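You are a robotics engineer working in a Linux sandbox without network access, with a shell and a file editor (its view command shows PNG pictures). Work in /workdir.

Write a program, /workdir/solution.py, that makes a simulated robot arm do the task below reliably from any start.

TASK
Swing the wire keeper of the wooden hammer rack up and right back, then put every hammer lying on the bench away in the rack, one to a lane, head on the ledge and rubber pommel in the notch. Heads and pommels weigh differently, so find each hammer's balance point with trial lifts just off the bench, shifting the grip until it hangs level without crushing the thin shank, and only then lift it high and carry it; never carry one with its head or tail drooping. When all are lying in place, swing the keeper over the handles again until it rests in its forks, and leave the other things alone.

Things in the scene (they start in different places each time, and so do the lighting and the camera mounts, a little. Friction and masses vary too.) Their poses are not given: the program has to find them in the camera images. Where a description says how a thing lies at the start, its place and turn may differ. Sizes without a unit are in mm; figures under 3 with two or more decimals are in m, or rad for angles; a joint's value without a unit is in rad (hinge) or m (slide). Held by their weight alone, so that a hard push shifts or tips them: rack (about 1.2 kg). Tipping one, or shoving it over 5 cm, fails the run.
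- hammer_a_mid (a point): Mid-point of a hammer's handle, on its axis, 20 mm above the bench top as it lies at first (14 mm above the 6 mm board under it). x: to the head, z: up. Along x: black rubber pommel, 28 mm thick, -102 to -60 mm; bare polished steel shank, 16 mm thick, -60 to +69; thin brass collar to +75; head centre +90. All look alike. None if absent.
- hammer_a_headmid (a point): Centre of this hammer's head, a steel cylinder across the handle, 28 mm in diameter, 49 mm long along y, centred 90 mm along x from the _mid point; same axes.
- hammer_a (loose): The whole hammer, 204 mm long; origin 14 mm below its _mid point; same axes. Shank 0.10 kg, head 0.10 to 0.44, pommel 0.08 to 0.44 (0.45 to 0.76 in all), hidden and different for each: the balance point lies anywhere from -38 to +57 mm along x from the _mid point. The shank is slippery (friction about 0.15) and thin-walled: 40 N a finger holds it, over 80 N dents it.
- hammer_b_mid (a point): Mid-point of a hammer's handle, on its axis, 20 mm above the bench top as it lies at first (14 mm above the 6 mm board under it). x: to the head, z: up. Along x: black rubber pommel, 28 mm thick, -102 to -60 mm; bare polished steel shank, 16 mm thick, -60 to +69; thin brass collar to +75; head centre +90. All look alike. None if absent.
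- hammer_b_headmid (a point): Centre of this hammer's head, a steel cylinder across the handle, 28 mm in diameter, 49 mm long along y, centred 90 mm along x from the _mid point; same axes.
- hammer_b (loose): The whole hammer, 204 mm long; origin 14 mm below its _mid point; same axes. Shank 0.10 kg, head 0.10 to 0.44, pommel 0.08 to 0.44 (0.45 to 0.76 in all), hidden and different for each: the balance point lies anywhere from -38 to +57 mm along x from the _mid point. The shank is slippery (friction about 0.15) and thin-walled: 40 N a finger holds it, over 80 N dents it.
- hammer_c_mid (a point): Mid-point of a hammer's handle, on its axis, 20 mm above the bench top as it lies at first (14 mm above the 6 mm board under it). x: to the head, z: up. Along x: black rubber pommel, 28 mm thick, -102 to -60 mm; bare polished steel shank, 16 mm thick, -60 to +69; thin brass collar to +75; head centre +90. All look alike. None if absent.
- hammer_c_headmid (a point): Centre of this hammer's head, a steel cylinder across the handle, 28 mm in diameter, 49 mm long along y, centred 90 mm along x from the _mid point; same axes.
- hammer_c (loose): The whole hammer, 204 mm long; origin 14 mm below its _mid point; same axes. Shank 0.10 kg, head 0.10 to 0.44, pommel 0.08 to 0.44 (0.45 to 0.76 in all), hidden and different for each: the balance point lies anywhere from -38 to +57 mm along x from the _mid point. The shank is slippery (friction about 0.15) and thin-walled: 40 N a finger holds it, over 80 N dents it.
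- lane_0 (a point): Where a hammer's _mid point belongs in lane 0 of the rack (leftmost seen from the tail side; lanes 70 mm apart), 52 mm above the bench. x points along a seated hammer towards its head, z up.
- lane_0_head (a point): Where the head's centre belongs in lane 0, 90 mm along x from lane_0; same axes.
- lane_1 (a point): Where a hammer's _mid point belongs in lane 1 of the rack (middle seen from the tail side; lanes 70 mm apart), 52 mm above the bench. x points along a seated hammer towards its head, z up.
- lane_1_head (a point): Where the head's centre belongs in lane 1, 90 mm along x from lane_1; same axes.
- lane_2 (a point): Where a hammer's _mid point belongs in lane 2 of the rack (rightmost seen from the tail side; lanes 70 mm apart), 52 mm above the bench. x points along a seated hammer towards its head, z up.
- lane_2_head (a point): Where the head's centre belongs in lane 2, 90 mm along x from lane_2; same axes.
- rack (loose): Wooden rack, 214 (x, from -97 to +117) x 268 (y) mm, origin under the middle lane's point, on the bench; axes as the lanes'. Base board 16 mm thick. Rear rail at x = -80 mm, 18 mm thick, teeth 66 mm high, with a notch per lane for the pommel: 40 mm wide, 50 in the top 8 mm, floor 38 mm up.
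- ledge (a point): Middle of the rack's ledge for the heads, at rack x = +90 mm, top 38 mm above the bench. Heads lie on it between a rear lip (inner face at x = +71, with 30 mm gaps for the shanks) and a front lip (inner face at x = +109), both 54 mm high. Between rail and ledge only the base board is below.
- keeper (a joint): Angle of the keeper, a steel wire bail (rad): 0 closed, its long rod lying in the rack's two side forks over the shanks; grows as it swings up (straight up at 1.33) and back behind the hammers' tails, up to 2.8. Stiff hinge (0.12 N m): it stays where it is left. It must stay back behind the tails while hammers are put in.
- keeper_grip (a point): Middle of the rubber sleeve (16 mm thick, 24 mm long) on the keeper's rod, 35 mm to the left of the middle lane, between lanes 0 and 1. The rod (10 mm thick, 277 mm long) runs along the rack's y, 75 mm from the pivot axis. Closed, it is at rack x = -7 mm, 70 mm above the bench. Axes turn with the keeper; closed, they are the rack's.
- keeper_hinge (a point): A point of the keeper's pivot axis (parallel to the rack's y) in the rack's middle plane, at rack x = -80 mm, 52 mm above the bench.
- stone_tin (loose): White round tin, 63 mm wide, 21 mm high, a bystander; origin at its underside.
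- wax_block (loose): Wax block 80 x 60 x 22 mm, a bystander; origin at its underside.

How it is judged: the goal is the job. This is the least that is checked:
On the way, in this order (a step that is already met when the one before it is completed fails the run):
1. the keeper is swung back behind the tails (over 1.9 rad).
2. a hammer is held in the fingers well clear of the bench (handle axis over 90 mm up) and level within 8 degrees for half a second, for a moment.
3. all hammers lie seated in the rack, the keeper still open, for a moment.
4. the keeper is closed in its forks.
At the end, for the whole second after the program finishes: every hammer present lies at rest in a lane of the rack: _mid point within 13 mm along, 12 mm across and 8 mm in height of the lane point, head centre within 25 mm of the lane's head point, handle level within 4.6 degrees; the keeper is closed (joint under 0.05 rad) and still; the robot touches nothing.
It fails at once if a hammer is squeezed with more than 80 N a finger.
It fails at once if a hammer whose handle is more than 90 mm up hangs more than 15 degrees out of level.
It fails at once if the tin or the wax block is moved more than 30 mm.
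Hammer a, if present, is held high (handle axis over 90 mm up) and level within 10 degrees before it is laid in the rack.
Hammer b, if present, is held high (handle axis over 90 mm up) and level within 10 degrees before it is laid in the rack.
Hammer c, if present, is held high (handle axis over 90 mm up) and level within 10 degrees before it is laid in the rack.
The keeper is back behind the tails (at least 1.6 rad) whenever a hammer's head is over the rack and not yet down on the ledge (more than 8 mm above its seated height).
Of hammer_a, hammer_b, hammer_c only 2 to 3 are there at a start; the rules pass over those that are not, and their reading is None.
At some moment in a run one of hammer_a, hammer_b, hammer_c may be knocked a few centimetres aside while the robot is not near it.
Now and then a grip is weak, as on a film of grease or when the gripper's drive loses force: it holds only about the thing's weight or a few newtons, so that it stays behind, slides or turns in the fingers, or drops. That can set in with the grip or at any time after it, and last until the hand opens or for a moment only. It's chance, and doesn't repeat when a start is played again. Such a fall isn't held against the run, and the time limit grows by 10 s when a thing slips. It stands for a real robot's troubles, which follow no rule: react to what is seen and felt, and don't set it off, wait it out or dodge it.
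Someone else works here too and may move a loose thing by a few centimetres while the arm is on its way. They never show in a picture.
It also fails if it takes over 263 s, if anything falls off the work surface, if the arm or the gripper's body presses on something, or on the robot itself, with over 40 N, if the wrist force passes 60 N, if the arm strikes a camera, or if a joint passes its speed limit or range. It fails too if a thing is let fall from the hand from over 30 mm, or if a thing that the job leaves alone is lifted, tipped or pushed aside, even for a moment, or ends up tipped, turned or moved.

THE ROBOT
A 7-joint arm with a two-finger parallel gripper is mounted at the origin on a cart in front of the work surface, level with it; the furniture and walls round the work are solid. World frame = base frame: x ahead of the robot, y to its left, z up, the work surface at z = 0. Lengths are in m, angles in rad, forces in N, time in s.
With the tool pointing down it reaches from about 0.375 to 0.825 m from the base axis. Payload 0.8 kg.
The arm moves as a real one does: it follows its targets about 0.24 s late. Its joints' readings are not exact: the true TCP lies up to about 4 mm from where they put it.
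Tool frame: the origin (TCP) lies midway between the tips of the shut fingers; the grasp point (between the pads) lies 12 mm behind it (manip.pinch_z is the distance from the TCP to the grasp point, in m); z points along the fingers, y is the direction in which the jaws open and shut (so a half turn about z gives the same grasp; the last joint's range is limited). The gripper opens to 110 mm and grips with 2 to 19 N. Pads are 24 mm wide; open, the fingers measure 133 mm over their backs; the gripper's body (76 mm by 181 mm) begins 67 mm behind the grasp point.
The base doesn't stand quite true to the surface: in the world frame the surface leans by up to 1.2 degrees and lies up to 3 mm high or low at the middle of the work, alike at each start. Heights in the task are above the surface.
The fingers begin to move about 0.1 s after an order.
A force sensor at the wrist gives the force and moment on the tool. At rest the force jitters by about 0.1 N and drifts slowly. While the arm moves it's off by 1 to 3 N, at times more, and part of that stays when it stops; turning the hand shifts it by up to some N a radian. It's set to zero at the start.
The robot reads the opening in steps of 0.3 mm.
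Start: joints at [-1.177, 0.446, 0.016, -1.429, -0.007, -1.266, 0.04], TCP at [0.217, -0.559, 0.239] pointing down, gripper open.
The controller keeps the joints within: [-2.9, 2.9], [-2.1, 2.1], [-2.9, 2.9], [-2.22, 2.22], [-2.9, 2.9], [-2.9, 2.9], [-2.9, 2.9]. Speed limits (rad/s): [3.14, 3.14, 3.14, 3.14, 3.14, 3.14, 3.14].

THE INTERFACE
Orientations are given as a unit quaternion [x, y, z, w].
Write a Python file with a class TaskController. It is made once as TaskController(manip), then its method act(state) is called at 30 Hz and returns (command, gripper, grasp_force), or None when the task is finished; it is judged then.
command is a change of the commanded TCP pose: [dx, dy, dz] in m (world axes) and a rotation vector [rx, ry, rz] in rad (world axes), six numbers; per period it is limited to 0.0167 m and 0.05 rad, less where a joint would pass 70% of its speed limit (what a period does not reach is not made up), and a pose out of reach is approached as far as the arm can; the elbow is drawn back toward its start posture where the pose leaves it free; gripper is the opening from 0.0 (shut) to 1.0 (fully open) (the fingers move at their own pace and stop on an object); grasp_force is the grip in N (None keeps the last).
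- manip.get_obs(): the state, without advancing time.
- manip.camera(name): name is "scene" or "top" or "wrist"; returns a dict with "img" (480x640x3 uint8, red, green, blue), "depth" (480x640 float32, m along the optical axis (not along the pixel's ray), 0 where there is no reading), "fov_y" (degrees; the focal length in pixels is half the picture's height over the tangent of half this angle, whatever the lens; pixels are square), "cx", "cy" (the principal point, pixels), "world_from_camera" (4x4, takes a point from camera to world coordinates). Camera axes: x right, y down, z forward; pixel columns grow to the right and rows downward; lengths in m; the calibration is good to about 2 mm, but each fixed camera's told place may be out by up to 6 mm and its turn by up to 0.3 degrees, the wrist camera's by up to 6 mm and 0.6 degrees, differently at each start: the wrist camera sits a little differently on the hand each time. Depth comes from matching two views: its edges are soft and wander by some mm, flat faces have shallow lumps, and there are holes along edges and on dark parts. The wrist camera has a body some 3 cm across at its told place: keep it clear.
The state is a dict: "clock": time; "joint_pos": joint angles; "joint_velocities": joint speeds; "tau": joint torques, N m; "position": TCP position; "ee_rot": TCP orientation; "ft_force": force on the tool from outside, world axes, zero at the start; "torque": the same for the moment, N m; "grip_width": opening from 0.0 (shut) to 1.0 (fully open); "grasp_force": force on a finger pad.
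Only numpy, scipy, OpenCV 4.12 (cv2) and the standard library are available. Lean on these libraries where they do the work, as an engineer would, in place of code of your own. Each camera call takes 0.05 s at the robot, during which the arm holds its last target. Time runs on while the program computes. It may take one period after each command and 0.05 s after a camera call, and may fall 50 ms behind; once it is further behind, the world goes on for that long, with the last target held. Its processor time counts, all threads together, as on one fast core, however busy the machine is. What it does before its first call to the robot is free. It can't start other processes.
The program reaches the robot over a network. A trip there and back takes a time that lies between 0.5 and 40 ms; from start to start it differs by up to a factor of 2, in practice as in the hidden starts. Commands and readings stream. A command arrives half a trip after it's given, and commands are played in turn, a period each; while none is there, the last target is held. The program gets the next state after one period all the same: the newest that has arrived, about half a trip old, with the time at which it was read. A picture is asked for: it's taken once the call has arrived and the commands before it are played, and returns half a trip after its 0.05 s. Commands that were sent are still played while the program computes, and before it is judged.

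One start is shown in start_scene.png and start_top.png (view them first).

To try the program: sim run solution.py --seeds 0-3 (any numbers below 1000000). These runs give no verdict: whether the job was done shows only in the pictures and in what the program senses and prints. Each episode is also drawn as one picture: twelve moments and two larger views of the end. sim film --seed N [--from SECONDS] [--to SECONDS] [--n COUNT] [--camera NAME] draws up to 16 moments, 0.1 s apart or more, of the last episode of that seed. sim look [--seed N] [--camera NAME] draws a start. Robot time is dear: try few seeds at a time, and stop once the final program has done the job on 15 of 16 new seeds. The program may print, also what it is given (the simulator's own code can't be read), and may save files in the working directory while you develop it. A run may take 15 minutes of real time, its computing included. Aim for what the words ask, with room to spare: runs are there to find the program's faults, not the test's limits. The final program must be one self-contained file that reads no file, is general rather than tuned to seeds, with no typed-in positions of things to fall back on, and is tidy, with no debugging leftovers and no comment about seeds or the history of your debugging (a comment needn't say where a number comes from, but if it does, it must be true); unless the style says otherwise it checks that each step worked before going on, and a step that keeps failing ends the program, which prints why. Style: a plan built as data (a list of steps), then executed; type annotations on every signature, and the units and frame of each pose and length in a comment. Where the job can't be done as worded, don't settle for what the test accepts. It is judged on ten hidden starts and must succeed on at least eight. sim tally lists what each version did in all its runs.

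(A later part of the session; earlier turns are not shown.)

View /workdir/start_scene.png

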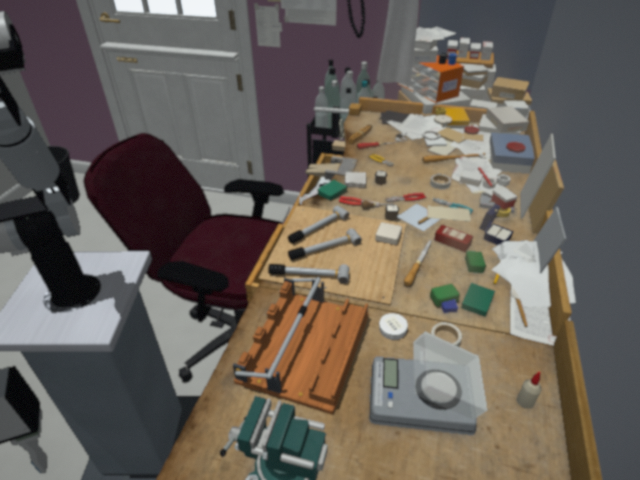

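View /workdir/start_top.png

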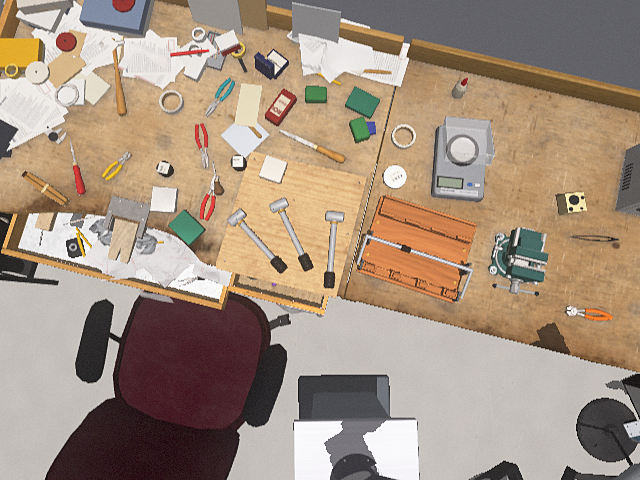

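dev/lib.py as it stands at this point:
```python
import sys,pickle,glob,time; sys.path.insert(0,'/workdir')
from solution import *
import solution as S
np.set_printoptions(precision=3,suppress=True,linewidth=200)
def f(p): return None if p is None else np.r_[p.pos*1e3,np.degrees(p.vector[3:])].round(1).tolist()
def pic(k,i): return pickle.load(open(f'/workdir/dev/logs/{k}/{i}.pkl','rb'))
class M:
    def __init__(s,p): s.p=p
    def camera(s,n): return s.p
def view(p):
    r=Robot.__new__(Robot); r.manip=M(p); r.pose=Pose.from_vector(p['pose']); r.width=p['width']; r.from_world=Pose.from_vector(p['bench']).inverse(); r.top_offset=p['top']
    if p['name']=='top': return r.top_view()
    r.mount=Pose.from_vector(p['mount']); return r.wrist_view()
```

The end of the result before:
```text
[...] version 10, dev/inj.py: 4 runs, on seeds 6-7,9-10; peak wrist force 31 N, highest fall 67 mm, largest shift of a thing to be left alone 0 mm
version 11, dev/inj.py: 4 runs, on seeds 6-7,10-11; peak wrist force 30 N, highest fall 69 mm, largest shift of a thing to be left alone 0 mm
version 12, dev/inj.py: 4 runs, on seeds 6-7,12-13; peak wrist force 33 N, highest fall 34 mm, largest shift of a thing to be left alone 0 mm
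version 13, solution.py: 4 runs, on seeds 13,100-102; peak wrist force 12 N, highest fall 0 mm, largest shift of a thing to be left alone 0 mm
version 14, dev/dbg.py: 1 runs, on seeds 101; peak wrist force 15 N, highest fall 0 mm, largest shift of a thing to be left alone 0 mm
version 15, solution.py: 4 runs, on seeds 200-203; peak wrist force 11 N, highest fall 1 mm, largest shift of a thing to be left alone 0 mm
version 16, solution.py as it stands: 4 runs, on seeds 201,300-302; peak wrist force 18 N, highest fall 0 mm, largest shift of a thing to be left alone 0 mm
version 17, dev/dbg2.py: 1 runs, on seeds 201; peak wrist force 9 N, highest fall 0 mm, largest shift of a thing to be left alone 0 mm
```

```bash
cd /workdir && sed -n 480,860p solution.py
```

```bash
cd /workdir && sed -n 860,1300p solution.py
```

```bash
cd /workdir/dev && cat > pm.py <<'E'
from lib import *
d=pickle.load(open('starts/458854.pkl','rb'));c=d['top'];B,h=measure_bench(c); cl=Cloud.of(c,(B.inverse()*camera_pose(c)).raised(-h),1)
img=c['img']; cv2.imwrite('/tmp/a.png',cv2.resize(img[130:330,220:420,::-1],None,fx=4,fy=4,interpolation=cv2.INTER_NEAREST))
print(np.percentile(img.max(2),75))
for r in range(266,296,2): print(r,[tuple(int(x) for x in img[r,cc]) for cc in range(330,352,3)])
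E
python3 pm.py
```

View /tmp/a.png

```text
    """The head's tilt (rad) about the handle; one standing on end counts as leaning to the left."""
    return (hammer.roll + np.radians(105)) % np.pi - np.radians(105)


def roll_towards(lean: float, limit: float) -> float:
    """The hand's roll (rad) that follows a head's lean (rad) up to a limit; none for a slight lean."""
    return float(np.clip(lean, -limit, limit)) if abs(lean) > np.radians(12) else 0.0


def over_rack(hammer: Pose, rack: Pose) -> bool:
    """Whether a hammer's mid-point is over the rack's base board."""
    x, y, _ = rack.local(hammer.pos)
    x_from, x_to, y_from, y_to, _ = RACK_BLOCKS[0]
    return x_from < x < x_to and y_from < y < y_to


def seated_lane(hammer: Pose, rack: Pose) -> Optional[int]:
    """The lane in which a hammer lies properly, if any."""
    mid, head, pommel = rack.local(hammer.place([[0, 0, 0], [HEAD_X, 0, 0], [-0.08, 0, 0]]))
    for lane, y in enumerate(LANES_Y):
        if (abs(mid[0]) < 0.009 and max(abs(mid[1] - y), abs(head[1] - y)) < 0.010
                and max(abs(head[2] - SEAT_Z), abs(pommel[2] - SEAT_Z)) < 0.0032):
            return lane
    return None


def find_keeper(cloud: Cloud, rack: Pose) -> float:
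    """The keeper's joint angle (rad): where along its arc the rod is seen."""
    points = rack.local(cloud.points[cloud.neutral])
    offset = (points - HINGE)[np.abs(points[:, 1]) < 0.115]
    on_arc = np.abs(np.hypot(offset[:, 0], offset[:, 2]) - KEEPER_ARM) < 0.012
    between_lanes = np.abs(np.abs(offset[:, 1] + HINGE[1]) % 0.07 - 0.035) < 0.02
    offset = offset[on_arc & between_lanes]
    angles = np.arctan2(offset[:, 0], -offset[:, 2]) % (2 * np.pi) - np.pi / 2 - KEEPER_REST
    counts, edges = np.histogram(angles, np.arange(-0.15, 3.0, 0.05))
    counts = ndimage.uniform_filter1d(counts.astype(float), 3)
    if counts.max() < 15:
        raise StepFailed("the keeper's rod is not in view")
    guess = edges[np.argmax(counts)] + 0.025
    rod = offset[np.abs(angles - guess) < 0.2] + HINGE
    radius = np.where(np.abs(rod[:, 1] - HINGE[1]) < 0.012, SLEEVE_RADIUS, ROD_RADIUS)
    # The axis lies behind the surface seen from above, so the fit starts from below.
    start = guess - 0.07 * np.cos(KEEPER_REST + guess)
    return float(least_squares(
        lambda angle: np.linalg.norm((rod - sleeve_point(angle[0]))[:, ::2], axis=1) - radius,
        [start], loss="cauchy", f_scale=0.001).x[0])


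# ---------------------------------------------------------------- the arm

class Robot:
    """The arm, gripper and cameras, read and commanded in the bench frame."""
    HAND_FROM_TOOL = np.diag([1.0, -1.0, -1.0])
    SPEED = 0.28       # m/s, peak
    TURN_SPEED = 0.9   # rad/s, peak
    MAX_TWIST = 2.7    # rad, the hand's x axis away from straight out

    def __init__(self, manip: Any, state: dict) -> None:
        self.manip = manip
        self.bench, self.top_offset = measure_bench(manip.camera("top"))  # world frame; m
        self.from_world = self.bench.inverse()
        self.wrenches: deque[Array] = deque(maxlen=30)  # force (N) and moment (N m)
        self.poses: deque[Pose] = deque(maxlen=6)
        self.read(state)
        self.target = self.sent = self.pose
        self.opening, self.squeeze = FULL_OPENING, 19.0  # m, N
        self.mount: Optional[Pose] = None                # wrist camera, hand frame

    def read(self, state: dict) -> None:
        tool = Rotation.from_quat(state["ee_rot"]).as_matrix()
        self.pose = self.from_world * Pose.of(np.array(state["position"]), tool @ self.HAND_FROM_TOOL)
        self.poses.append(self.pose)
        axes = self.bench.matrix
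        self.wrenches.append(np.r_[state["ft_force"] @ axes, state["torque"] @ axes])
        self.width = state["grip_width"] * FULL_OPENING  # m
        self.clock = state["clock"]

    def command(self) -> tuple[Array, float, float]:
        """This period's order: the target's change (world axes), opening (0..1) and grip (N)."""
        start = self.sent.vector
        change = self.target.vector - start
        # The controller forgets what it can't do in a period, so a jump is spread over several.
        excess = max(1.0, np.linalg.norm(change[:3]) / 0.011, np.linalg.norm(change[3:]) / 0.035)
        before, self.sent = self.sent, Pose.from_vector(start + change / excess)
        turn = Rotation.from_matrix(self.sent.matrix @ before.matrix.T).as_rotvec()
        axes = self.bench.matrix
        return (np.r_[axes @ (self.sent.pos - before.pos), axes @ turn],
                self.opening / FULL_OPENING, self.squeeze)

    def resync(self) -> None:
        """At rest and touching nothing: make up any part of the commands that was not carried out."""
        if np.linalg.norm(self.pose.pos - self.sent.pos) > 0.003:
            self.sent = replace(self.pose, yaw=self.sent.yaw + wrap(self.pose.yaw - self.sent.yaw))

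    def halt(self) -> None:
        """Pull the target back to where the hand is."""
        self.target = replace(self.target, pos=self.pose.pos)

    def wrench(self, periods: int) -> Array:
        """Force (N) and moment (N m) on the hand, averaged over the last periods."""
        return np.mean(list(self.wrenches)[-periods:], axis=0)

    def calibrate(self) -> None:
        shot = self.manip.camera("wrist")
        told = self.pose.inverse() * self.from_world * camera_pose(shot)
        self.mount = measure_wrist_mount(shot, told)

    def top_view(self) -> Cloud:
        shot = self.manip.camera("top")
        return Cloud.of(shot, (self.from_world * camera_pose(shot)).raised(-self.top_offset), 1)

    def wrist_view(self) -> Cloud:
        """What the wrist camera sees, without the gripper itself."""
        cloud = Cloud.of(self.manip.camera("wrist"), self.pose * self.mount, 2)
        x, y, z = self.pose.local(cloud.points).T
        fingers = (np.abs(x) < 0.022) & (np.abs(y) > self.width / 2 - 0.002) & (z > -0.004)
        return cloud.where(~fingers & (z < 0.045))

    def wait(self, seconds: float) -> Motion:
        for _ in range(round(seconds / PERIOD)):
            yield

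    def follow(self, path: Callable[[float], Pose], seconds: float,
               stop: Optional[Callable[[], bool]] = None) -> Motion:
        """Ease along path(0..1); returns True if `stop` ended the move."""
        periods = max(1, round(seconds / PERIOD))
        for period in range(1, periods + 1):
            if stop is not None and stop():
                return True
            self.target = path(0.5 - 0.5 * np.cos(np.pi * period / periods))
            yield
        return False

    def move(self, goal: Pose, speed: float = SPEED,
             stop: Optional[Callable[[], bool]] = None) -> Motion:
        """Go straight to a pose, turning the way that keeps the last joint within its range."""
        bearing = np.arctan2(goal.pos[1], goal.pos[0])
        if abs(wrap(goal.yaw - bearing)) > self.MAX_TWIST:
            raise StepFailed("the hand cannot turn that far")
        start = self.target.vector
        change = replace(goal, yaw=bearing + wrap(goal.yaw - bearing)).vector - start
        length, turn = np.linalg.norm(change[:3]), np.linalg.norm(change[3:])
        seconds = max(np.pi / 2 * length / speed, np.pi / 2 * turn / self.TURN_SPEED,
                      2.4 * np.sqrt(length), 0.2)
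        return (yield from self.follow(lambda s: Pose.from_vector(start + s * change), seconds, stop))

    def settle(self, stop: Optional[Callable[[], bool]] = None) -> Motion:
        """Wait for the arm to catch up and stand still; returns True if `stop` ended the wait."""
        for period in range(45):
            if stop is not None and stop():
                return True
            if period >= 9 and np.linalg.norm(self.poses[-1].pos - self.poses[0].pos) < 0.0004:
                break
            yield
        return False

    def go(self, goal: Pose, speed: float = SPEED,
           stop: Optional[Callable[[], bool]] = None) -> Motion:
        """Move and settle; returns True if `stop` ended either."""
        return (yield from self.move(goal, speed, stop)) or (yield from self.settle(stop))

    def jaws(self, opening: float, squeeze: float) -> Motion:
        """Set the opening (m) and the grip (N), and wait for the fingers to stop."""
        self.opening, self.squeeze = opening, squeeze
        widths = []
        while len(widths) < 9 or (np.ptp(widths[-4:]) > 0.0004 and len(widths) < 60):
            yield
            widths.append(self.width)


# ---------------------------------------------------------------- the balance point

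class Balance:
    """What the trial lifts have shown of one hammer: a belief over weight and balance point."""
    POINTS, WEIGHTS = np.meshgrid(np.linspace(-0.040, 0.059, 100),   # m, hammer frame
                                  np.linspace(4.3, 7.6, 34))         # N

    def __init__(self) -> None:
        self.cost = np.zeros_like(self.POINTS)  # negative log-likelihood

    @property
    def point(self) -> float:
        """The best guess of the balance point (m, hammer frame)."""
        return float(np.average(self.POINTS, weights=np.exp(self.cost.min() - self.cost)))

    def weigh_in(self, *misfits: Array) -> None:
        """Add a trial's misfits (in standard deviations). Older trials fade, or go if refuted."""
        new = sum(3 * np.log1p(misfit ** 2 / 5) for misfit in misfits)
        both = 0.6 * (self.cost - self.cost.min()) + new
        self.cost = both if both.min() < new.min() + 5 else new

    def hung_level(self, grip_x: float, load: float, moment: float) -> None:
        """It hung free from grip_x (m) with a load (N) and a head-down moment (N m)."""
        self.cost *= 0.5
        self.weigh_in((self.WEIGHTS - load) / 0.4, (self.POINTS - grip_x - moment / load) / 0.0015)

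    def drooped(self, grip_x: float, load: float, moment: float, head_down: bool) -> None:
        """One end stayed on the bench: the moments about that end must cancel."""
        end_x, side = (HEAD_X, 1) if head_down else (POMMEL_X[0], -1)
        self.weigh_in((load * (grip_x - end_x) + moment - self.WEIGHTS * (self.POINTS - end_x)) / 0.05,
                      np.maximum(load - self.WEIGHTS, 0) / 0.4,
                      np.maximum(0.004 - side * (self.POINTS - grip_x), 0) / 0.002)


# ---------------------------------------------------------------- the job

LOOK_Z = 0.25            # m, TCP height for a view of the whole rack or of a hammer
CARRY_Z = 0.118          # m, height of a carried hammer's axis
TRIAL_LIFT = 0.010       # m
MAX_TRIALS = 7
SHANK_DEPTH = 0.010      # m, a gripped shank's axis above the fingertips
SHANK_OPENING = 0.029    # m
SHANK_SQUEEZE = 19.0     # N, all the gripper has; the shank dents at 80
GRIP_RANGE = (-0.044, 0.053)  # m, hammer frame: where the pads fit on the bare shank
LIP_CLEAR_X = 0.049      # m, hammer frame: gripped further forward, the fingers meet the rear lip
GRASP_ROLL = 0.30        # rad, most that the hand leans to take a hammer whose head is tilted
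RELEASE_ROLL = 0.44      # rad, and the other way to lay it down: together they topple a head on end
SENSOR_Z = 0.185         # m, hand frame: the point that the wrist's moments are taken about
SLEEVE_DEPTH = 0.019     # m, the gripped sleeve's axis above the fingertips
SLEEVE_OPENING = 0.040   # m
SLEEVE_SQUEEZE = 5.0     # N, light, so that the sleeve can turn between the pads
SLEEVE_GIVE = 0.0006     # m/s per N of radial force on the keeper
KEEPER_BACK = 2.65       # rad
KEEPER_SHUT = 0.03       # rad, below which it counts as lying in its forks
KEEPER_GAP = 0.015       # m, from the keeper's wire to a hammer that rises past it
BUMP = 10.0              # N, an unforeseen force that stops a move


@dataclass(frozen=True)
class Step:
    """One entry of the plan: its actions are tried in order until a survey shows it achieved."""
    name: str
    actions: Sequence[Callable[[], Motion]]
    achieved: Callable[[], bool]
    tries: int = 4


@dataclass
class Work:
    """The hammer being worked on."""
    pose: Pose                          # as last seen lying
    balance: Balance = field(default_factory=Balance)
    held: Optional[Pose] = None         # hand frame, while it is in the fingers
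    grip_x: float = 0.0                 # m, hammer frame
    lane: int = 0
    around: Optional[Array] = None      # m, points of everything else near it
    last_at: Optional[Array] = None     # m, where it last was, lying or carried


class Job:
    """The plan, its actions, and what is known of the scene."""

    def __init__(self, robot: Robot) -> None:
        self.robot = robot
        self.home = robot.pose.upright()    # out of the top camera's way
        self.rack = Pose(np.zeros(3))
        self.keeper = 0.0                   # rad
        self.count = 0                      # hammers in the scene
        self.seated: set[int] = set()       # lanes that are filled
        self.loose: list[Pose] = []         # hammers still to be put away
        self.on_rack = np.zeros((0, 3))     # m, points of steel or rubber seen over the lanes
        self.work: Optional[Work] = None

    def plan(self) -> list[Step]:
        put_away = (self.approach, self.find_balance, self.slide_out, self.lift_high, self.carry,
                    self.lay_down)
        return [
            Step("swing the keeper back", (self.open_keeper,),
                 lambda: self.keeper > KEEPER_BACK - 0.25),
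            *(Step(f"put hammer {n} away", put_away, lambda n=n: len(self.seated) >= n, tries=7)
              for n in range(1, self.count + 1)),
            Step("put away any hammer found since", put_away, lambda: not self.loose),
            Step("close the keeper", (self.close_keeper,), lambda: self.keeper < KEEPER_SHUT)]

    def finished(self) -> bool:
        return len(self.seated) >= self.count and not self.loose and self.keeper < KEEPER_SHUT

    def run(self) -> Motion:
        try:
            yield from self.first_look()
            for _ in range(2):  # a second pass if a hammer was knocked out of its lane at the end
                for step in self.plan():
                    yield from self.execute(step)
                if self.finished():
                    print(f"done: {len(self.seated)} hammers in the rack, keeper closed")
                    return
            raise StepFailed("the hammers do not stay in their lanes")
        except StepFailed as failure:
            print(f"giving up: {failure}")

    def execute(self, step: Step) -> Motion:
        reason = ""
        for _ in range(step.tries):
            if step.achieved():
                return
            reason = "the survey afterwards did not show it done"
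            try:
                for action in step.actions:
                    yield from action()
            except StepFailed as failure:
                reason = str(failure)
                yield from self.let_go()
            yield from self.survey()
            if step.achieved():
                self.work = None
            print(f"{self.robot.clock:.0f} s, {step.name}: {'ok' if step.achieved() else reason}")
        if not step.achieved():
            raise StepFailed(f"could not {step.name} in {step.tries} tries ({reason})")

    # ------------------------------------------------------------ looking

    def first_look(self) -> Motion:
        yield from self.robot.wait(0.2)
        self.robot.calibrate()
        cloud = self.robot.top_view()
        self.rack = find_rack(cloud)
        on_bench = [hammer for hammer in find_hammers(cloud) if not over_rack(hammer, self.rack)]
        self.count = min(len(on_bench), len(LANES_Y))
        if self.count == 0:
            raise StepFailed("no hammer is in view")
        yield from self.survey()

    def survey(self) -> Motion:
        """From above the rack, find the rack, the keeper and every hammer anew."""
        robot = self.robot
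        yield from robot.move(robot.target.at_height(max(robot.target.pos[2], 0.13)))
        robot.opening = FULL_OPENING
        for tries_left in (2, 1, 0):
            above = (self.rack * Pose(np.array([-0.01, -0.01, 0.0]))).at_height(LOOK_Z)
            yield from robot.go(above)
            robot.resync()
            try:
                cloud = robot.wrist_view()
                self.rack = find_rack(cloud, self.rack)
                self.keeper = find_keeper(cloud, self.rack)
                if np.linalg.norm((self.rack.pos - above.pos)[:2]) < 0.035 or not tries_left:
                    break
            except StepFailed:
                if not tries_left:
                    raise
                yield from robot.go(self.home)
                self.rack = find_rack(robot.top_view())
        points = cloud.points[cloud.neutral]
        inside = np.abs(self.rack.local(points) - [0.0, 0.0, 0.06]) < [0.11, 0.105, 0.038]
        self.on_rack = points[inside.all(axis=1)]
        close = self.hammers_in(cloud)
        lanes = [seated_lane(hammer, self.rack) for hammer in close]
        self.seated = {lane for lane in lanes if lane is not None}
        self.loose = [hammer for hammer, lane in zip(close, lanes) if lane is None]
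        if len(close) < len(LANES_Y):  # the arm half hides the rack from the top camera
            self.loose += [hammer for hammer in self.hammers_in(robot.top_view())
                           if is_new(hammer, close) and not over_rack(hammer, self.rack)]
        if len(self.seated) + len(self.loose) < self.count:
            yield from robot.go(self.home)
            self.loose += [hammer for hammer in self.hammers_in(robot.top_view())
                           if is_new(hammer, close + self.loose)]

    def hammers_in(self, cloud: Cloud) -> list[Pose]:
        """The hammers in a view. The keeper is blanked out: its sleeve and rod can look like one."""
        x, y, z = (self.rack.local(cloud.points) - sleeve_point(self.keeper)).T
        margin = 0.035 if self.keeper > 2.0 else 0.012  # m; closed, it lies close over the shanks
        return find_hammers(cloud.where((np.hypot(x, z) > margin) | (np.abs(y) > 0.19)))

    def bump_guard(self) -> Callable[[], bool]:
        """A test of whether the force on the hand has since changed by more than BUMP."""
        rest = self.robot.wrench(6)[:3]
        return lambda: bool(np.linalg.norm(self.robot.wrench(2)[:3] - rest) > BUMP)

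    def let_go(self) -> Motion:
        """After a failure: set down whatever is held, straight below, and open the fingers."""
        robot, work = self.robot, self.work
        if work is not None and work.held is not None:
            work.last_at = robot.pose.pos
            floor = robot.pose.upright().at_height(LYING_Z - SHANK_DEPTH)
            guard = self.bump_guard()
            for goal, speed in ((floor.raised(0.03), 0.06), (floor, 0.02)):
                if robot.target.pos[2] > goal.pos[2] and (
                        yield from robot.go(goal, speed, lambda: guard() or self.dropped())):
                    break
            work.held = None
        robot.halt()
```

```text
        robot.halt()
        yield from robot.settle()
        yield from robot.jaws(max(robot.opening, SHANK_OPENING), SHANK_SQUEEZE)

    # ------------------------------------------------------------ the keeper

    def open_keeper(self) -> Motion:
        yield from self.swing_keeper(KEEPER_BACK)

    def close_keeper(self) -> Motion:
        yield from self.swing_keeper(0.0)

    def grip_sleeve(self) -> Motion:
        """Take the keeper's sleeve from above; returns the force (N) read before touching it."""
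        robot = self.robot
        over = np.array([max(sleeve_point(self.keeper)[0], -0.07), 0.02, 0.19])
        yield from robot.go(self.rack * Pose(over, np.pi / 2))
        cloud = robot.wrist_view()
        self.rack = find_rack(cloud, self.rack)
        self.keeper = find_keeper(cloud, self.rack)
        robot.opening = SLEEVE_OPENING
        expected = self.rack * Pose(sleeve_point(self.keeper))
        yield from robot.go(Pose(expected.pos + 0.025 * UP, self.rack.yaw + np.pi / 2))
        sleeve = find_sleeve(robot.wrist_view(), expected)
        if sleeve is None:
            raise StepFailed("the keeper's sleeve is not where it was")
        grasp = replace(robot.target, pos=sleeve - SLEEVE_DEPTH * UP)
        if (yield from robot.go(grasp, 0.06, self.bump_guard())):
            raise StepFailed("the fingers met something on the way to the sleeve")
        yield from robot.wait(0.2)
        rest = robot.wrench(8)[:3]
        yield from robot.jaws(0.0, SLEEVE_SQUEEZE)
        if abs(robot.width - 2 * SLEEVE_RADIUS) > 0.004:
            raise StepFailed("the fingers did not close on the sleeve")
        return rest

    def swing_keeper(self, goal: float) -> Motion:
        """Lead the sleeve along its arc to a joint angle (rad), giving way to radial force."""
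        robot = self.robot
        rest = yield from self.grip_sleeve()
        start, grasp, axes = self.keeper, robot.target, self.rack.matrix
        give = np.zeros(3)  # m, how far the hand has yielded from the arc

        def on_arc(share: float) -> Pose:
            nonlocal give
            angle = start + share * (goal - start)
            # The sleeve turns between the pads, and so rolls down them for as long as it rises.
            risen = abs(KEEPER_UPRIGHT - start) - abs(KEEPER_UPRIGHT - angle)
            sunk = max(0.0, (abs(angle - start) - risen) / 2)
            rolled = SLEEVE_RADIUS * (risen + 0.4 * sunk)
            radial = self.rack.local(robot.pose.place(SLEEVE_DEPTH * UP)) - HINGE
            radial = axes @ (radial * [1, 0, 1]) / KEEPER_ARM
            push = (robot.wrench(3)[:3] - rest) @ radial
            give = give + radial * SLEEVE_GIVE * PERIOD * (push - np.clip(push, -1.5, 1.5))
            swung = axes @ (sleeve_point(angle) - sleeve_point(start))
            return replace(grasp, pos=grasp.pos + swung + rolled * UP + give)

        def stuck_or_lost() -> bool:
            return np.linalg.norm(robot.wrench(2)[:3] - rest) > 15.0 or robot.width < SLEEVE_RADIUS

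        if (yield from robot.follow(on_arc, 1.0 + 2.0 * abs(goal - start), stuck_or_lost)):
            raise StepFailed("the keeper stuck or left the fingers")
        yield from robot.settle()
        if goal == 0.0:  # press on until the forks push back
            down = axes @ (sleeve_point(-0.18) - sleeve_point(0.0))
            yield from robot.go(replace(robot.target, pos=robot.target.pos + down), 0.01,
                                lambda: robot.wrench(2)[2] - rest[2] > 4.5)
        robot.halt()
        yield from robot.jaws(SLEEVE_OPENING, SLEEVE_SQUEEZE)
        yield from robot.move(robot.target.raised(0.04))

    # ------------------------------------------------------------ the hammers

    def choose_hammer(self) -> Work:
        """The hammer left unfinished, or one lying on top of things, or the one with most room."""
        if not self.loose:
            raise StepFailed("no loose hammer is in view")
        if self.work is not None and self.work.last_at is not None:
            pose = min(self.loose, key=lambda hammer: np.linalg.norm(hammer.pos - self.work.last_at))
            return Work(pose, self.work.balance)

        def room(hammer: Pose) -> float:
            shank = hammer.place(np.outer(np.linspace(-0.05, 0.07, 13), [1, 0, 0]))
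            return min((hammer_distance(other.local(shank)).min()
                        for other in self.loose if other is not hammer), default=1.0)

        return Work(max(self.loose, key=lambda hammer: (hammer.pos[2] > 0.036, room(hammer))))

    def free_lane(self, hammer: Pose) -> int:
        """The first lane with nothing lying in it or across it, but for this hammer."""
        others = self.on_rack[hammer_distance(hammer.local(self.on_rack)) > 0.015]
        across = self.rack.local(others)[:, 1]
        for lane, y in enumerate(LANES_Y):
            if lane not in self.seated and np.sum(np.abs(across - y) < 0.025) < 100:
                return lane
        raise StepFailed("no lane is free")

    def grasp_pose(self, grip_x: float) -> Pose:
        """The hand's pose for gripping the lying hammer's shank at grip_x (m, hammer frame)."""
        hammer = self.work.pose
        pitch = hammer.pitch if abs(hammer.pitch) > np.radians(2.5) else 0.0
        roll = roll_towards(head_lean(hammer), GRASP_ROLL)
        axis = Pose(hammer.place([grip_x, 0, 0]), hammer.yaw, pitch, roll)
        return axis * Pose(-SHANK_DEPTH * UP)

    def in_the_way(self, *grips: float) -> Array:
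        """Points (m, hammer frame) that the open fingers would meet at or between grips (m)."""
        points = replace(self.work.pose, roll=0.0).local(self.work.around)
        x, y, z = points.T
        above_tips = z + SHANK_DEPTH
        backs = SHANK_OPENING / 2 + 0.010 + 0.3 * np.minimum(above_tips, 0.03)  # the fingers taper
        edges = 0.013 + 0.3 * np.minimum(above_tips, 0.03)
        hit = ((x > min(grips) - edges) & (x < max(grips) + edges)
               & (np.abs(y) < backs) & (above_tips > 0.003))
        real = hit.sum() > 12 or np.sum(hit & (above_tips > 0.012)) > 3  # not just stray depths
        return points[hit & real]

    def roomiest_grip(self, wanted: float, within: float) -> float:
        """The least obstructed grip within a distance of the wanted one (m, hammer frame)."""
        grips = wanted + 0.003 * np.arange(-33, 34)
        grips = grips[(np.abs(grips - wanted) <= within)
                      & (grips >= GRIP_RANGE[0]) & (grips <= GRIP_RANGE[1])]
        return float(min(grips, key=lambda x: (len(self.in_the_way(x)), abs(x - wanted))))

    def next_grip(self) -> float:
        """Where to grip next (m, hammer frame): the balance point, short of the lip if that will do."""
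        point = self.work.balance.point
        return self.roomiest_grip(min(point, max(LIP_CLEAR_X, point - 0.007)), 0.004)

    def relocate(self) -> None:
        """Update the lying hammer's pose from close by."""
        work = self.work
        pose = track_hammer(self.robot.wrist_view(), work.pose, 0.0)
        if pose is None:
            raise StepFailed("the hammer is not where it was")
        work.pose, work.last_at = pose, pose.pos

    def approach(self) -> Motion:
        """Find a loose hammer with the wrist camera and bring the open fingers just above it."""
        robot = self.robot
        if self.keeper < 2.0:
            yield from self.open_keeper()
            yield from self.survey()
        work = self.work = self.choose_hammer()
        work.lane = self.free_lane(work.pose)
        for tries_left in (2, 1, 0):
            robot.opening = FULL_OPENING
            yield from robot.go(work.pose.upright().raised(LOOK_Z - 0.04))
            cloud = robot.wrist_view()
            seen = [hammer for hammer in self.hammers_in(cloud)
                    if seated_lane(hammer, self.rack) is None
                    and np.linalg.norm(hammer.pos - work.pose.pos) < 0.1]
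            if not seen:
                raise StepFailed("the hammer is not in the wrist camera's view")
            work.pose = min(seen, key=lambda hammer: np.linalg.norm(hammer.pos - work.pose.pos))
            points = cloud.points[np.linalg.norm(cloud.points - work.pose.pos, axis=1) < 0.15]
            work.around = points[hammer_distance(work.pose.local(points)) > 0.007]
            work.grip_x = self.roomiest_grip(self.next_grip(), 0.1)
            robot.opening = SHANK_OPENING
            hover = self.grasp_pose(work.grip_x).raised(0.04)
            if (yield from robot.go(hover, stop=self.bump_guard())):
                raise StepFailed("the hand met something on the way to the hammer")
            try:
                return self.relocate()
            except StepFailed:
                if not tries_left:
                    raise
                yield from robot.move(robot.target.raised(0.08))

    def dropped(self) -> bool:
        return self.robot.width < SHANK_RADIUS

    def look_in_hand(self) -> Cloud:
        """Update the held hammer's pose in the hand; returns the view it was measured in."""
        robot, work = self.robot, self.work
        if self.dropped():
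            raise StepFailed("the hammer slipped out of the fingers")
        cloud = robot.wrist_view()
        pose = track_hammer(cloud, robot.pose * work.held, work.grip_x)
        if pose is None:
            raise StepFailed("the hammer is not where it was in the fingers")
        work.held = robot.pose.inverse() * pose
        return cloud

    def grip_shank(self, grip_x: float) -> Motion:
        """Close on the shank at grip_x (m, hammer frame); returns the wrench read just before."""
        robot, work = self.robot, self.work
        grasp = self.grasp_pose(grip_x)
        guard = self.bump_guard()
        way = [grasp]
        if (np.linalg.norm((grasp.pos - robot.target.pos)[:2]) > 0.003
                and robot.target.pos[2] > grasp.pos[2] + 0.02):  # line up before going down
            way.insert(0, grasp.at_height(robot.target.pos[2]))
        for pose in way:
            if (yield from robot.go(pose, 0.05, guard)):
                raise StepFailed("the fingers met something on the way to the shank")
        yield from robot.wait(0.3)
        rest, lying = robot.wrench(12), robot.pose.inverse() * work.pose
        yield from robot.jaws(0.0, SHANK_SQUEEZE)
        if abs(robot.width - 2 * SHANK_RADIUS) > 0.004:
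            raise StepFailed("the fingers did not close on the shank")
        work.held, work.grip_x = lying, grip_x
        return rest

    def set_back(self) -> Motion:
        """Lower the hammer after a small lift, open the fingers and see how it lies."""
        robot = self.robot
        down = robot.target.raised(-TRIAL_LIFT - 0.001)
        if not self.dropped() and (yield from robot.go(down, 0.03, self.bump_guard())):
            robot.halt()
        self.work.held = None
        yield from robot.jaws(SHANK_OPENING, SHANK_SQUEEZE)
        self.relocate()

    def pull_clear(self, obstacle: Array) -> Motion:
        """Draw the hammer sideways, away from points (m, hammer frame) that block a grip."""
        robot, work = self.robot, self.work
        print("   no room for the fingers: drawing the hammer aside")
        yield from self.grip_shank(work.grip_x)
        yield from robot.go(robot.target.raised(TRIAL_LIFT), 0.025)
        aside = Pose(np.array([0.0, -0.025 * np.sign(obstacle[:, 1].mean()), 0.0]))
        if (yield from robot.go(robot.target * aside, 0.03, self.bump_guard())):
            robot.halt()
        work.pose = (robot.pose * work.held).raised(-TRIAL_LIFT)
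        yield from self.set_back()
        yield from robot.go(robot.target.raised(0.025))

    def trial_lift(self, grip_x: float, tolerance: float) -> Motion:
        """Grip at grip_x (m, hammer frame) and lift just off the bench.

        Returns True if the hammer hangs level and the grip is within tolerance (m) of the best one.
        """
        robot, work = self.robot, self.work
        rest = yield from self.grip_shank(grip_x)
        lying = work.held
        yield from robot.go(robot.target.raised(TRIAL_LIFT), 0.025)
        yield from robot.wait(0.4)
        if self.dropped():
            print(f"   trial at {grip_x * 1e3:+.0f} mm: the hammer stayed behind")
            return False
        self.look_in_hand()

        force, moment = np.split(robot.wrench(12) - rest, 2)
        load = -force[2]
        droop = work.held.pitch - lying.pitch
        sunk = (lying.place([grip_x, 0, 0]) - work.held.place([grip_x, 0, 0]))[2]
        level = abs(droop) < np.radians(1.5)
        if level:  # hanging free, it pulls straight down: that beats the sensor's sideways reading
            force = -load * robot.from_world.matrix[:, 2]
        lever = robot.pose.matrix @ ((SHANK_DEPTH - SENSOR_Z) * UP)
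        moment = (moment - np.cross(lever, force)) @ robot.pose.matrix[:, 1]
        work.grip_x = grip_x = float(work.held.local(SHANK_DEPTH * UP)[0])
        print(f"   trial at {grip_x * 1e3:+.0f} mm: droop {np.degrees(droop):+.1f} deg, "
              f"load {load:.1f} N, moment {moment:+.3f} N m")
        if sunk > 0.003 or not (3.5 if level else 1.0) < load < 8.5:  # it slid, or a finger touched
            return False
        if not level:
            work.balance.drooped(grip_x, load, moment, droop > 0)
            return False
        work.balance.hung_level(grip_x, load, moment)
        return abs(self.next_grip() - grip_x) < tolerance

    def find_balance(self) -> Motion:
        """Shift the grip from one trial lift to the next until the hammer hangs level."""
        for trial in range(MAX_TRIALS):
            grip_x = self.next_grip()
            obstacle = self.in_the_way(self.work.grip_x, grip_x)
            if len(obstacle):
                yield from self.pull_clear(obstacle)
            elif (yield from self.trial_lift(grip_x, 0.003 + 0.0005 * trial)):
                return
            else:
                yield from self.set_back()
        raise StepFailed(f"the hammer did not hang level in {MAX_TRIALS} trial lifts")

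    def hand_for(self, hammer: Pose) -> Pose:
        """The hand's pose that puts the held hammer at a pose (its roll given as the head's lean)."""
        held = self.work.held
        return hammer * replace(held, roll=head_lean(held)).inverse()

    def move_hammer(self, goal: Pose, speed: float) -> Motion:
        """Bring the held hammer to a pose and look at it there; returns that view."""
        yield from self.robot.go(self.hand_for(goal), speed, self.dropped)
        cloud = self.look_in_hand()
        if abs((self.robot.pose * self.work.held).pitch) > np.radians(4):
            raise StepFailed("the hammer turned in the fingers")
        return cloud

    def slide_out(self) -> Motion:
        """If the open keeper overhangs the hammer, first take it out from under, still low."""
        hammer = self.robot.pose * self.work.held
        wire = self.rack.place(keeper_wire(self.keeper))
        wire[:, 2] = hammer.pos[2]
        around = thin(self.work.around[self.work.around[:, 2] > hammer.pos[2] - END_RADIUS], 3000)

        def gap(points: Array, shift: Array) -> float:
            return hammer_distance(hammer.local(points - shift)).min(initial=1.0)

        if over_rack(hammer, self.rack) or gap(wire, np.zeros(3)) > KEEPER_GAP:
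            return
        turns = np.radians(np.arange(0, 360, 15))
        ways = np.c_[np.cos(turns), np.sin(turns), np.zeros_like(turns)]
        shifts = [length * way for length in np.arange(0.01, 0.085, 0.01) for way in ways]
        for shift in shifts:
            if (gap(wire, shift) > KEEPER_GAP
                    and all(gap(around, share * shift) > 0.003 for share in (0.3, 0.6, 1.0))):
                print("   the keeper overhangs the hammer: sliding it out")
                guard = self.bump_guard()
                goal = replace(self.robot.target, pos=self.robot.target.pos + shift)
                if (yield from self.robot.go(goal, 0.04, guard)):
                    raise StepFailed("the hammer met something on its way out from under the keeper")
                return
        raise StepFailed("the hammer is hemmed in under the keeper")

    def lift_high(self) -> Motion:
        """Raise the balanced hammer straight up to carrying height, level."""
        hammer = self.robot.pose * self.work.held
        level = Pose(hammer.pos, hammer.yaw, 0.0, head_lean(self.work.held) + self.robot.pose.roll)
        if abs(hammer.pitch) > np.radians(4):  # picked up aslant: level it at its upper end's height
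            upper = hammer.place([[POMMEL_X[0], 0, 0], [HEAD_X, 0, 0]])[:, 2].max()
            yield from self.move_hammer(level.at_height(upper), 0.06)
        yield from self.move_hammer(level.at_height(CARRY_Z), 0.1)

    def seat(self) -> Pose:
        """Where to let go of the held hammer: in its lane, its head touching the ledge."""
        work = self.work
        back = np.clip(work.grip_x - (LIP_CLEAR_X - 0.002), 0.0, 0.002)  # room for the fingers
        lean = head_lean(work.held) - roll_towards(head_lean(work.held), RELEASE_ROLL)
        rise = END_RADIUS * (np.cos(lean) - 1) + HEAD_HALF_LENGTH * abs(np.sin(lean))
        return self.rack * Pose(np.array([-back, LANES_Y[work.lane], SEAT_Z + rise]), roll=lean)

    def carry(self) -> Motion:
        """Carry the hammer over its lane, following the rack if it has been moved."""
        for _ in range(3):
            aim = self.seat()
            cloud = yield from self.move_hammer(aim.at_height(CARRY_Z), 0.2)
            self.rack = find_rack(cloud, self.rack)
            if np.linalg.norm(self.seat().pos - aim.pos) < 0.008:
                return
        raise StepFailed("the rack does not stay in one place")

    def lay_down(self) -> Motion:
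        """Line the hammer up just above the teeth, lower it until the rack bears it, and let go."""
        robot, work = self.robot, self.work
        yield from self.move_hammer(self.seat().raised(0.036), 0.1)
        goal = self.hand_for(self.seat())
        goal = replace(goal, pos=goal.pos + robot.target.pos - robot.pose.pos)  # the arm's offset
        hanging = robot.wrench(6)[2]

        def borne() -> bool:
            return robot.wrench(2)[2] - hanging > 4.0 or self.dropped()

        if not (yield from robot.move(goal.raised(0.003), 0.04, borne)):
            yield from robot.go(goal.raised(-0.003), 0.01, borne)
        robot.target = robot.target.at_height(robot.pose.pos[2] - 0.001)
        yield from robot.settle()
        above_seat = (robot.pose * work.held).pos[2] - self.seat().pos[2]
        allowed = 0.005 if work.grip_x < LIP_CLEAR_X else 0.014  # else the fingers rest on the lip
        if above_seat > allowed and not self.dropped():
            raise StepFailed("the hammer caught on the rack")
        yield from robot.jaws(SHANK_OPENING, SHANK_SQUEEZE)
        work.held, work.last_at = None, robot.pose.pos
        yield from robot.move(robot.target.raised(0.04))


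class TaskController:
    """Runs the job, one control period per call of `act`."""

    def __init__(self, manip: Any) -> None:
        self.manip = manip
        self.robot: Optional[Robot] = None
        self.motion: Optional[Motion] = None

    def act(self, state: dict) -> Optional[tuple[Array, float, float]]:
        if self.robot is None:
            try:
                self.robot = Robot(self.manip, state)
            except StepFailed as failure:
                print(f"giving up: {failure}")
                return None
            self.motion = Job(self.robot).run()
        self.robot.read(state)
        try:
            next(self.motion)
        except StopIteration:
            return None
        return self.robot.command()
```

```text
209.0
266 [(230, 187, 127), (212, 166, 113), (173, 155, 152), (221, 202, 193), (231, 187, 125), (229, 190, 133), (203, 162, 117), (187, 148, 107)]
268 [(232, 194, 136), (243, 199, 140), (155, 142, 136), (233, 220, 214), (230, 176, 117), (222, 176, 122), (180, 149, 113), (194, 153, 108)]
270 [(226, 182, 126), (239, 199, 137), (145, 131, 123), (227, 208, 200), (164, 126, 88), (232, 188, 128), (175, 149, 114), (191, 154, 112)]
272 [(228, 180, 124), (242, 196, 137), (116, 94, 71), (105, 85, 60), (104, 87, 69), (255, 214, 149), (171, 139, 100), (174, 138, 96)]
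274 [(235, 195, 139), (221, 173, 121), (104, 84, 64), (116, 95, 74), (107, 86, 65), (231, 182, 127), (170, 134, 96), (182, 145, 103)]
276 [(228, 187, 127), (160, 131, 92), (104, 84, 65), (116, 94, 75), (109, 86, 69), (122, 99, 72), (177, 141, 100), (168, 131, 91)]
278 [(235, 196, 137), (162, 130, 90), (102, 85, 64), (114, 94, 74), (112, 93, 76), (94, 75, 63), (162, 125, 84), (137, 104, 63)]
280 [(236, 199, 139), (218, 173, 121), (100, 80, 65), (109, 88, 68), (112, 92, 75), (84, 70, 55), (173, 135, 92), (239, 235, 225)]
282 [(234, 193, 137), (241, 200, 134), (101, 81, 67), (112, 92, 76), (106, 87, 69), (89, 73, 60), (171, 128, 90), (171, 162, 156)]
284 [(230, 188, 129), (249, 213, 151), (88, 70, 58), (106, 89, 71), (107, 90, 73), (88, 73, 57), (178, 137, 93), (76, 54, 34)]
286 [(230, 188, 128), (236, 191, 127), (122, 101, 74), (109, 86, 71), (97, 79, 66), (97, 78, 66), (182, 139, 93), (146, 105, 65)]
288 [(227, 185, 131), (229, 188, 131), (166, 131, 96), (143, 114, 88), (133, 107, 80), (193, 150, 103), (175, 132, 87), (181, 136, 85)]
290 [(233, 193, 138), (226, 184, 134), (228, 184, 129), (233, 193, 137), (163, 129, 97), (184, 144, 99), (162, 124, 79), (190, 142, 91)]
292 [(235, 196, 139), (188, 161, 135), (234, 194, 139), (236, 198, 142), (152, 121, 87), (177, 135, 92), (124, 94, 60), (171, 131, 85)]
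294 [(240, 201, 138), (237, 199, 137), (227, 184, 131), (236, 194, 135), (157, 123, 90), (167, 129, 88), (99, 76, 56), (168, 126, 80)]
```

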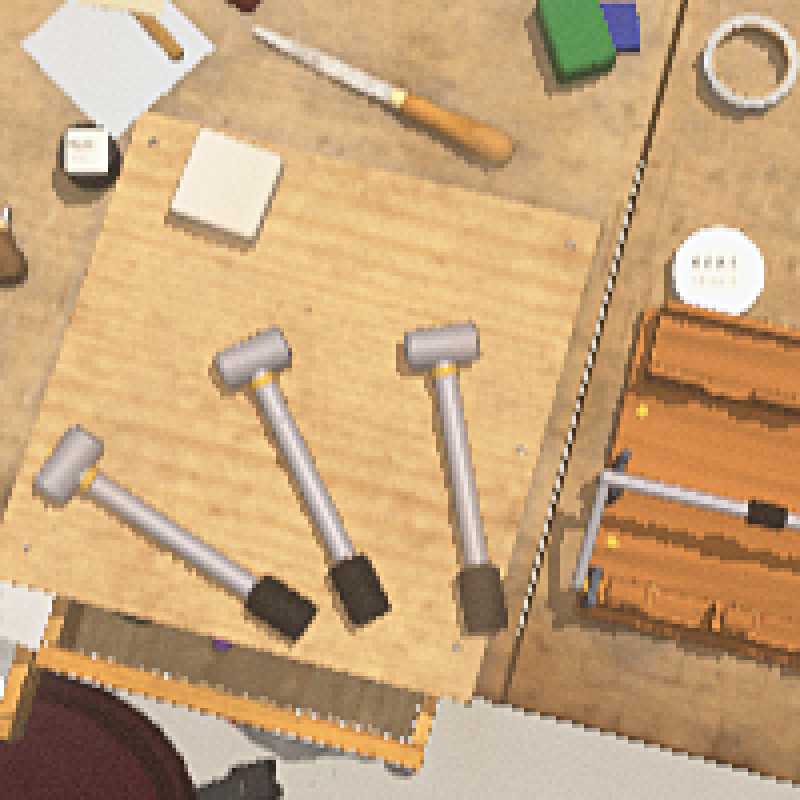

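```bash
cd /workdir/dev && cat > pm2.py <<'E'
from lib import *
def cols(shot,cam,stride=1):
    depth=shot['depth'];around = cv2.erode(np.where(depth > 0, depth, np.float32(9.0)), np.ones((5, 5), np.uint8))
    depth = np.where(depth > 0, depth, around)[::stride, ::stride]
    r,c=np.nonzero(depth<3); return shot['img'][::stride,::stride][r,c].astype(float)
for g in sorted(glob.glob('starts/*')):
    d=pickle.load(open(g,'rb'));c=d['top'];B,h=measure_bench(c); cam=(B.inverse()*camera_pose(c)).raised(-h); cl=Cloud.of(c,cam,1)
    co=cols(c,cam); v=co.max(1); lit=np.percentile(v[::7],75); ch=co[:,0]-co[:,2]
    r=find_rack(cl);hs=find_hammers(cl); s=''
    for x in hs:
        l=x.local(cl.points); m=(np.abs(l[:,0]+.081)<.014)&(np.abs(l[:,1])<.008)&(l[:,2]>0)
        s+=' P(%.2f %.2f s%.2f)'%(np.median(v[m])/lit,np.median(ch[m])/lit,np.median(ch[m]/v[m]))
    l=r.local(cl.points); m=(np.abs(rack_distance(l[:]))<.003)&(l[:,2]>.01)&~cl.neutral if 0 else None
    near=np.linalg.norm(l,axis=1)<.2; idx=np.nonzero(near)[0]; idx=idx[(np.abs(rack_distance(l[idx]))<.003)&(l[idx,2]>.01)&(np.abs(l[idx,1])<.115)]
    lo=idx[v[idx]<0.65*lit]
    print(g[7:13],int(lit),s,'| rack dim share %.2f sat'%(len(lo)/len(idx)),np.percentile(ch[lo]/v[lo],[10,30,50]).round(2))
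E
python3 pm2.py
```

```text
455735 195  P(0.19 0.00 s0.00) P(0.19 0.00 s0.00) P(0.19 0.00 s0.00) P(0.21 -0.01 s-0.03) | rack dim share 0.09 sat [0.59 0.62 0.64]
456046 204  P(0.20 -0.01 s-0.05) P(0.20 -0.01 s-0.03) | rack dim share 0.20 sat [0.58 0.61 0.63]
458738 215  P(0.19 -0.01 s-0.04) P(0.20 -0.01 s-0.04) P(0.19 -0.01 s-0.07) | rack dim share 0.16 sat [0.58 0.63 0.65]
458854 209  P(0.36 0.11 s0.30) P(0.36 0.11 s0.29) | rack dim share 0.19 sat [0.51 0.56 0.58]
460727 212  P(0.19 0.00 s0.03) P(0.19 0.01 s0.03) | rack dim share 0.11 sat [0.59 0.62 0.64]
461899 202  P(0.18 -0.00 s-0.03) P(0.18 -0.00 s-0.03) | rack dim share 0.29 sat [0.58 0.62 0.64]
463701 196  P(0.32 0.06 s0.20) P(0.33 0.07 s0.20) | rack dim share 0.09 sat [0.51 0.56 0.58]
464482 218  P(0.37 0.10 s0.28) P(0.36 0.09 s0.24) | rack dim share 0.12 sat [0.45 0.52 0.56]
465879 208  P(0.18 -0.00 s-0.03) P(0.18 -0.00 s-0.02) | rack dim share 0.08 sat [0.5  0.61 0.64]
466279 194  P(0.35 0.09 s0.26) P(0.35 0.10 s0.29) | rack dim share 0.07 sat [0.57 0.63 0.65]
466620 214  P(0.35 0.10 s0.28) P(0.35 0.09 s0.26) P(0.36 0.10 s0.28) | rack dim share 0.36 sat [0.5  0.55 0.57]
468159 186  P(0.20 0.00 s0.00) P(0.19 0.01 s0.03) | rack dim share 0.19 sat [0.6  0.64 0.66]
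473321 192  P(0.18 -0.01 s-0.02) P(0.20 -0.01 s-0.05) | rack dim share 0.18 sat [0.57 0.62 0.64]
473909 211  P(nan nan snan) P(0.34 0.09 s0.25) | rack dim share 0.05 sat [0.53 0.57 0.6 ]
481624 186  P(0.37 0.12 s0.32) P(0.35 0.10 s0.29) P(0.36 0.11 s0.31) | rack dim share 0.18 sat [0.49 0.54 0.58]
483167 205  P(0.18 0.00 s0.03) P(0.22 0.02 s0.11) P(0.18 -0.01 s-0.04) | rack dim share 0.20 sat [0.51 0.58 0.62]
483917 197  P(0.37 0.09 s0.26) P(0.39 0.10 s0.25) | rack dim share 0.16 sat [0.53 0.58 0.61]
484396 204  P(0.19 0.01 s0.04) P(0.19 0.00 s0.02) | rack dim share 0.09 sat [0.56 0.61 0.64]
484823 202  P(nan nan snan) P(0.36 0.08 s0.24) P(0.35 0.07 s0.22) | rack dim share 0.10 sat [0.47 0.51 0.55]
487304 219  P(0.17 0.00 s0.02) P(0.19 0.00 s0.00) P(0.82 0.40 s0.48) | rack dim share 0.09 sat [0.57 0.64 0.66]
491263 187  P(0.22 0.01 s0.02) P(0.21 0.01 s0.02) | rack dim share 0.17 sat [0.45 0.48 0.51]
p0.pkl 209  P(0.19 0.01 s0.05) P(0.19 0.01 s0.05) P(0.18 0.00 s0.03) | rack dim share 0.21 sat [0.6  0.64 0.66]
p1.pkl 201  P(0.21 -0.01 s-0.03) P(0.22 -0.00 s-0.02) | rack dim share 0.07 sat [0.53 0.59 0.62]
p2.pkl 203  P(0.21 0.00 s0.00) P(0.21 0.00 s0.00) | rack dim share 0.06 sat [0.57 0.61 0.62]
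p3.pkl 209  P(0.18 0.00 s0.02) P(0.19 0.01 s0.04) | rack dim share 0.09 sat [0.59 0.63 0.65]
p4.pkl 214  P(0.17 0.01 s0.06) P(0.17 0.00 s0.03) P(0.16 0.00 s0.01) | rack dim share 0.08 sat [nan nan nan]
p5.pkl 214  P(0.17 -0.01 s-0.04) P(0.18 -0.00 s-0.02) | rack dim share 0.11 sat [0.55 0.62 0.64]
numpy/_core/fromnumeric.py:3860: RuntimeWarning: Mean of empty slice.
  return _methods._mean(a, axis=axis, dtype=dtype,
numpy/_core/_methods.py:144: RuntimeWarning: invalid value encountered in scalar divide
  ret = ret.dtype.type(ret / rcount)
/workdir/dev/pm2.py:16: RuntimeWarning: invalid value encountered in divide
  print(g[7:13],int(lit),s,'| rack dim share %.2f sat'%(len(lo)/len(idx)),np.percentile(ch[lo]/v[lo],[10,30,50]).round(2))
```

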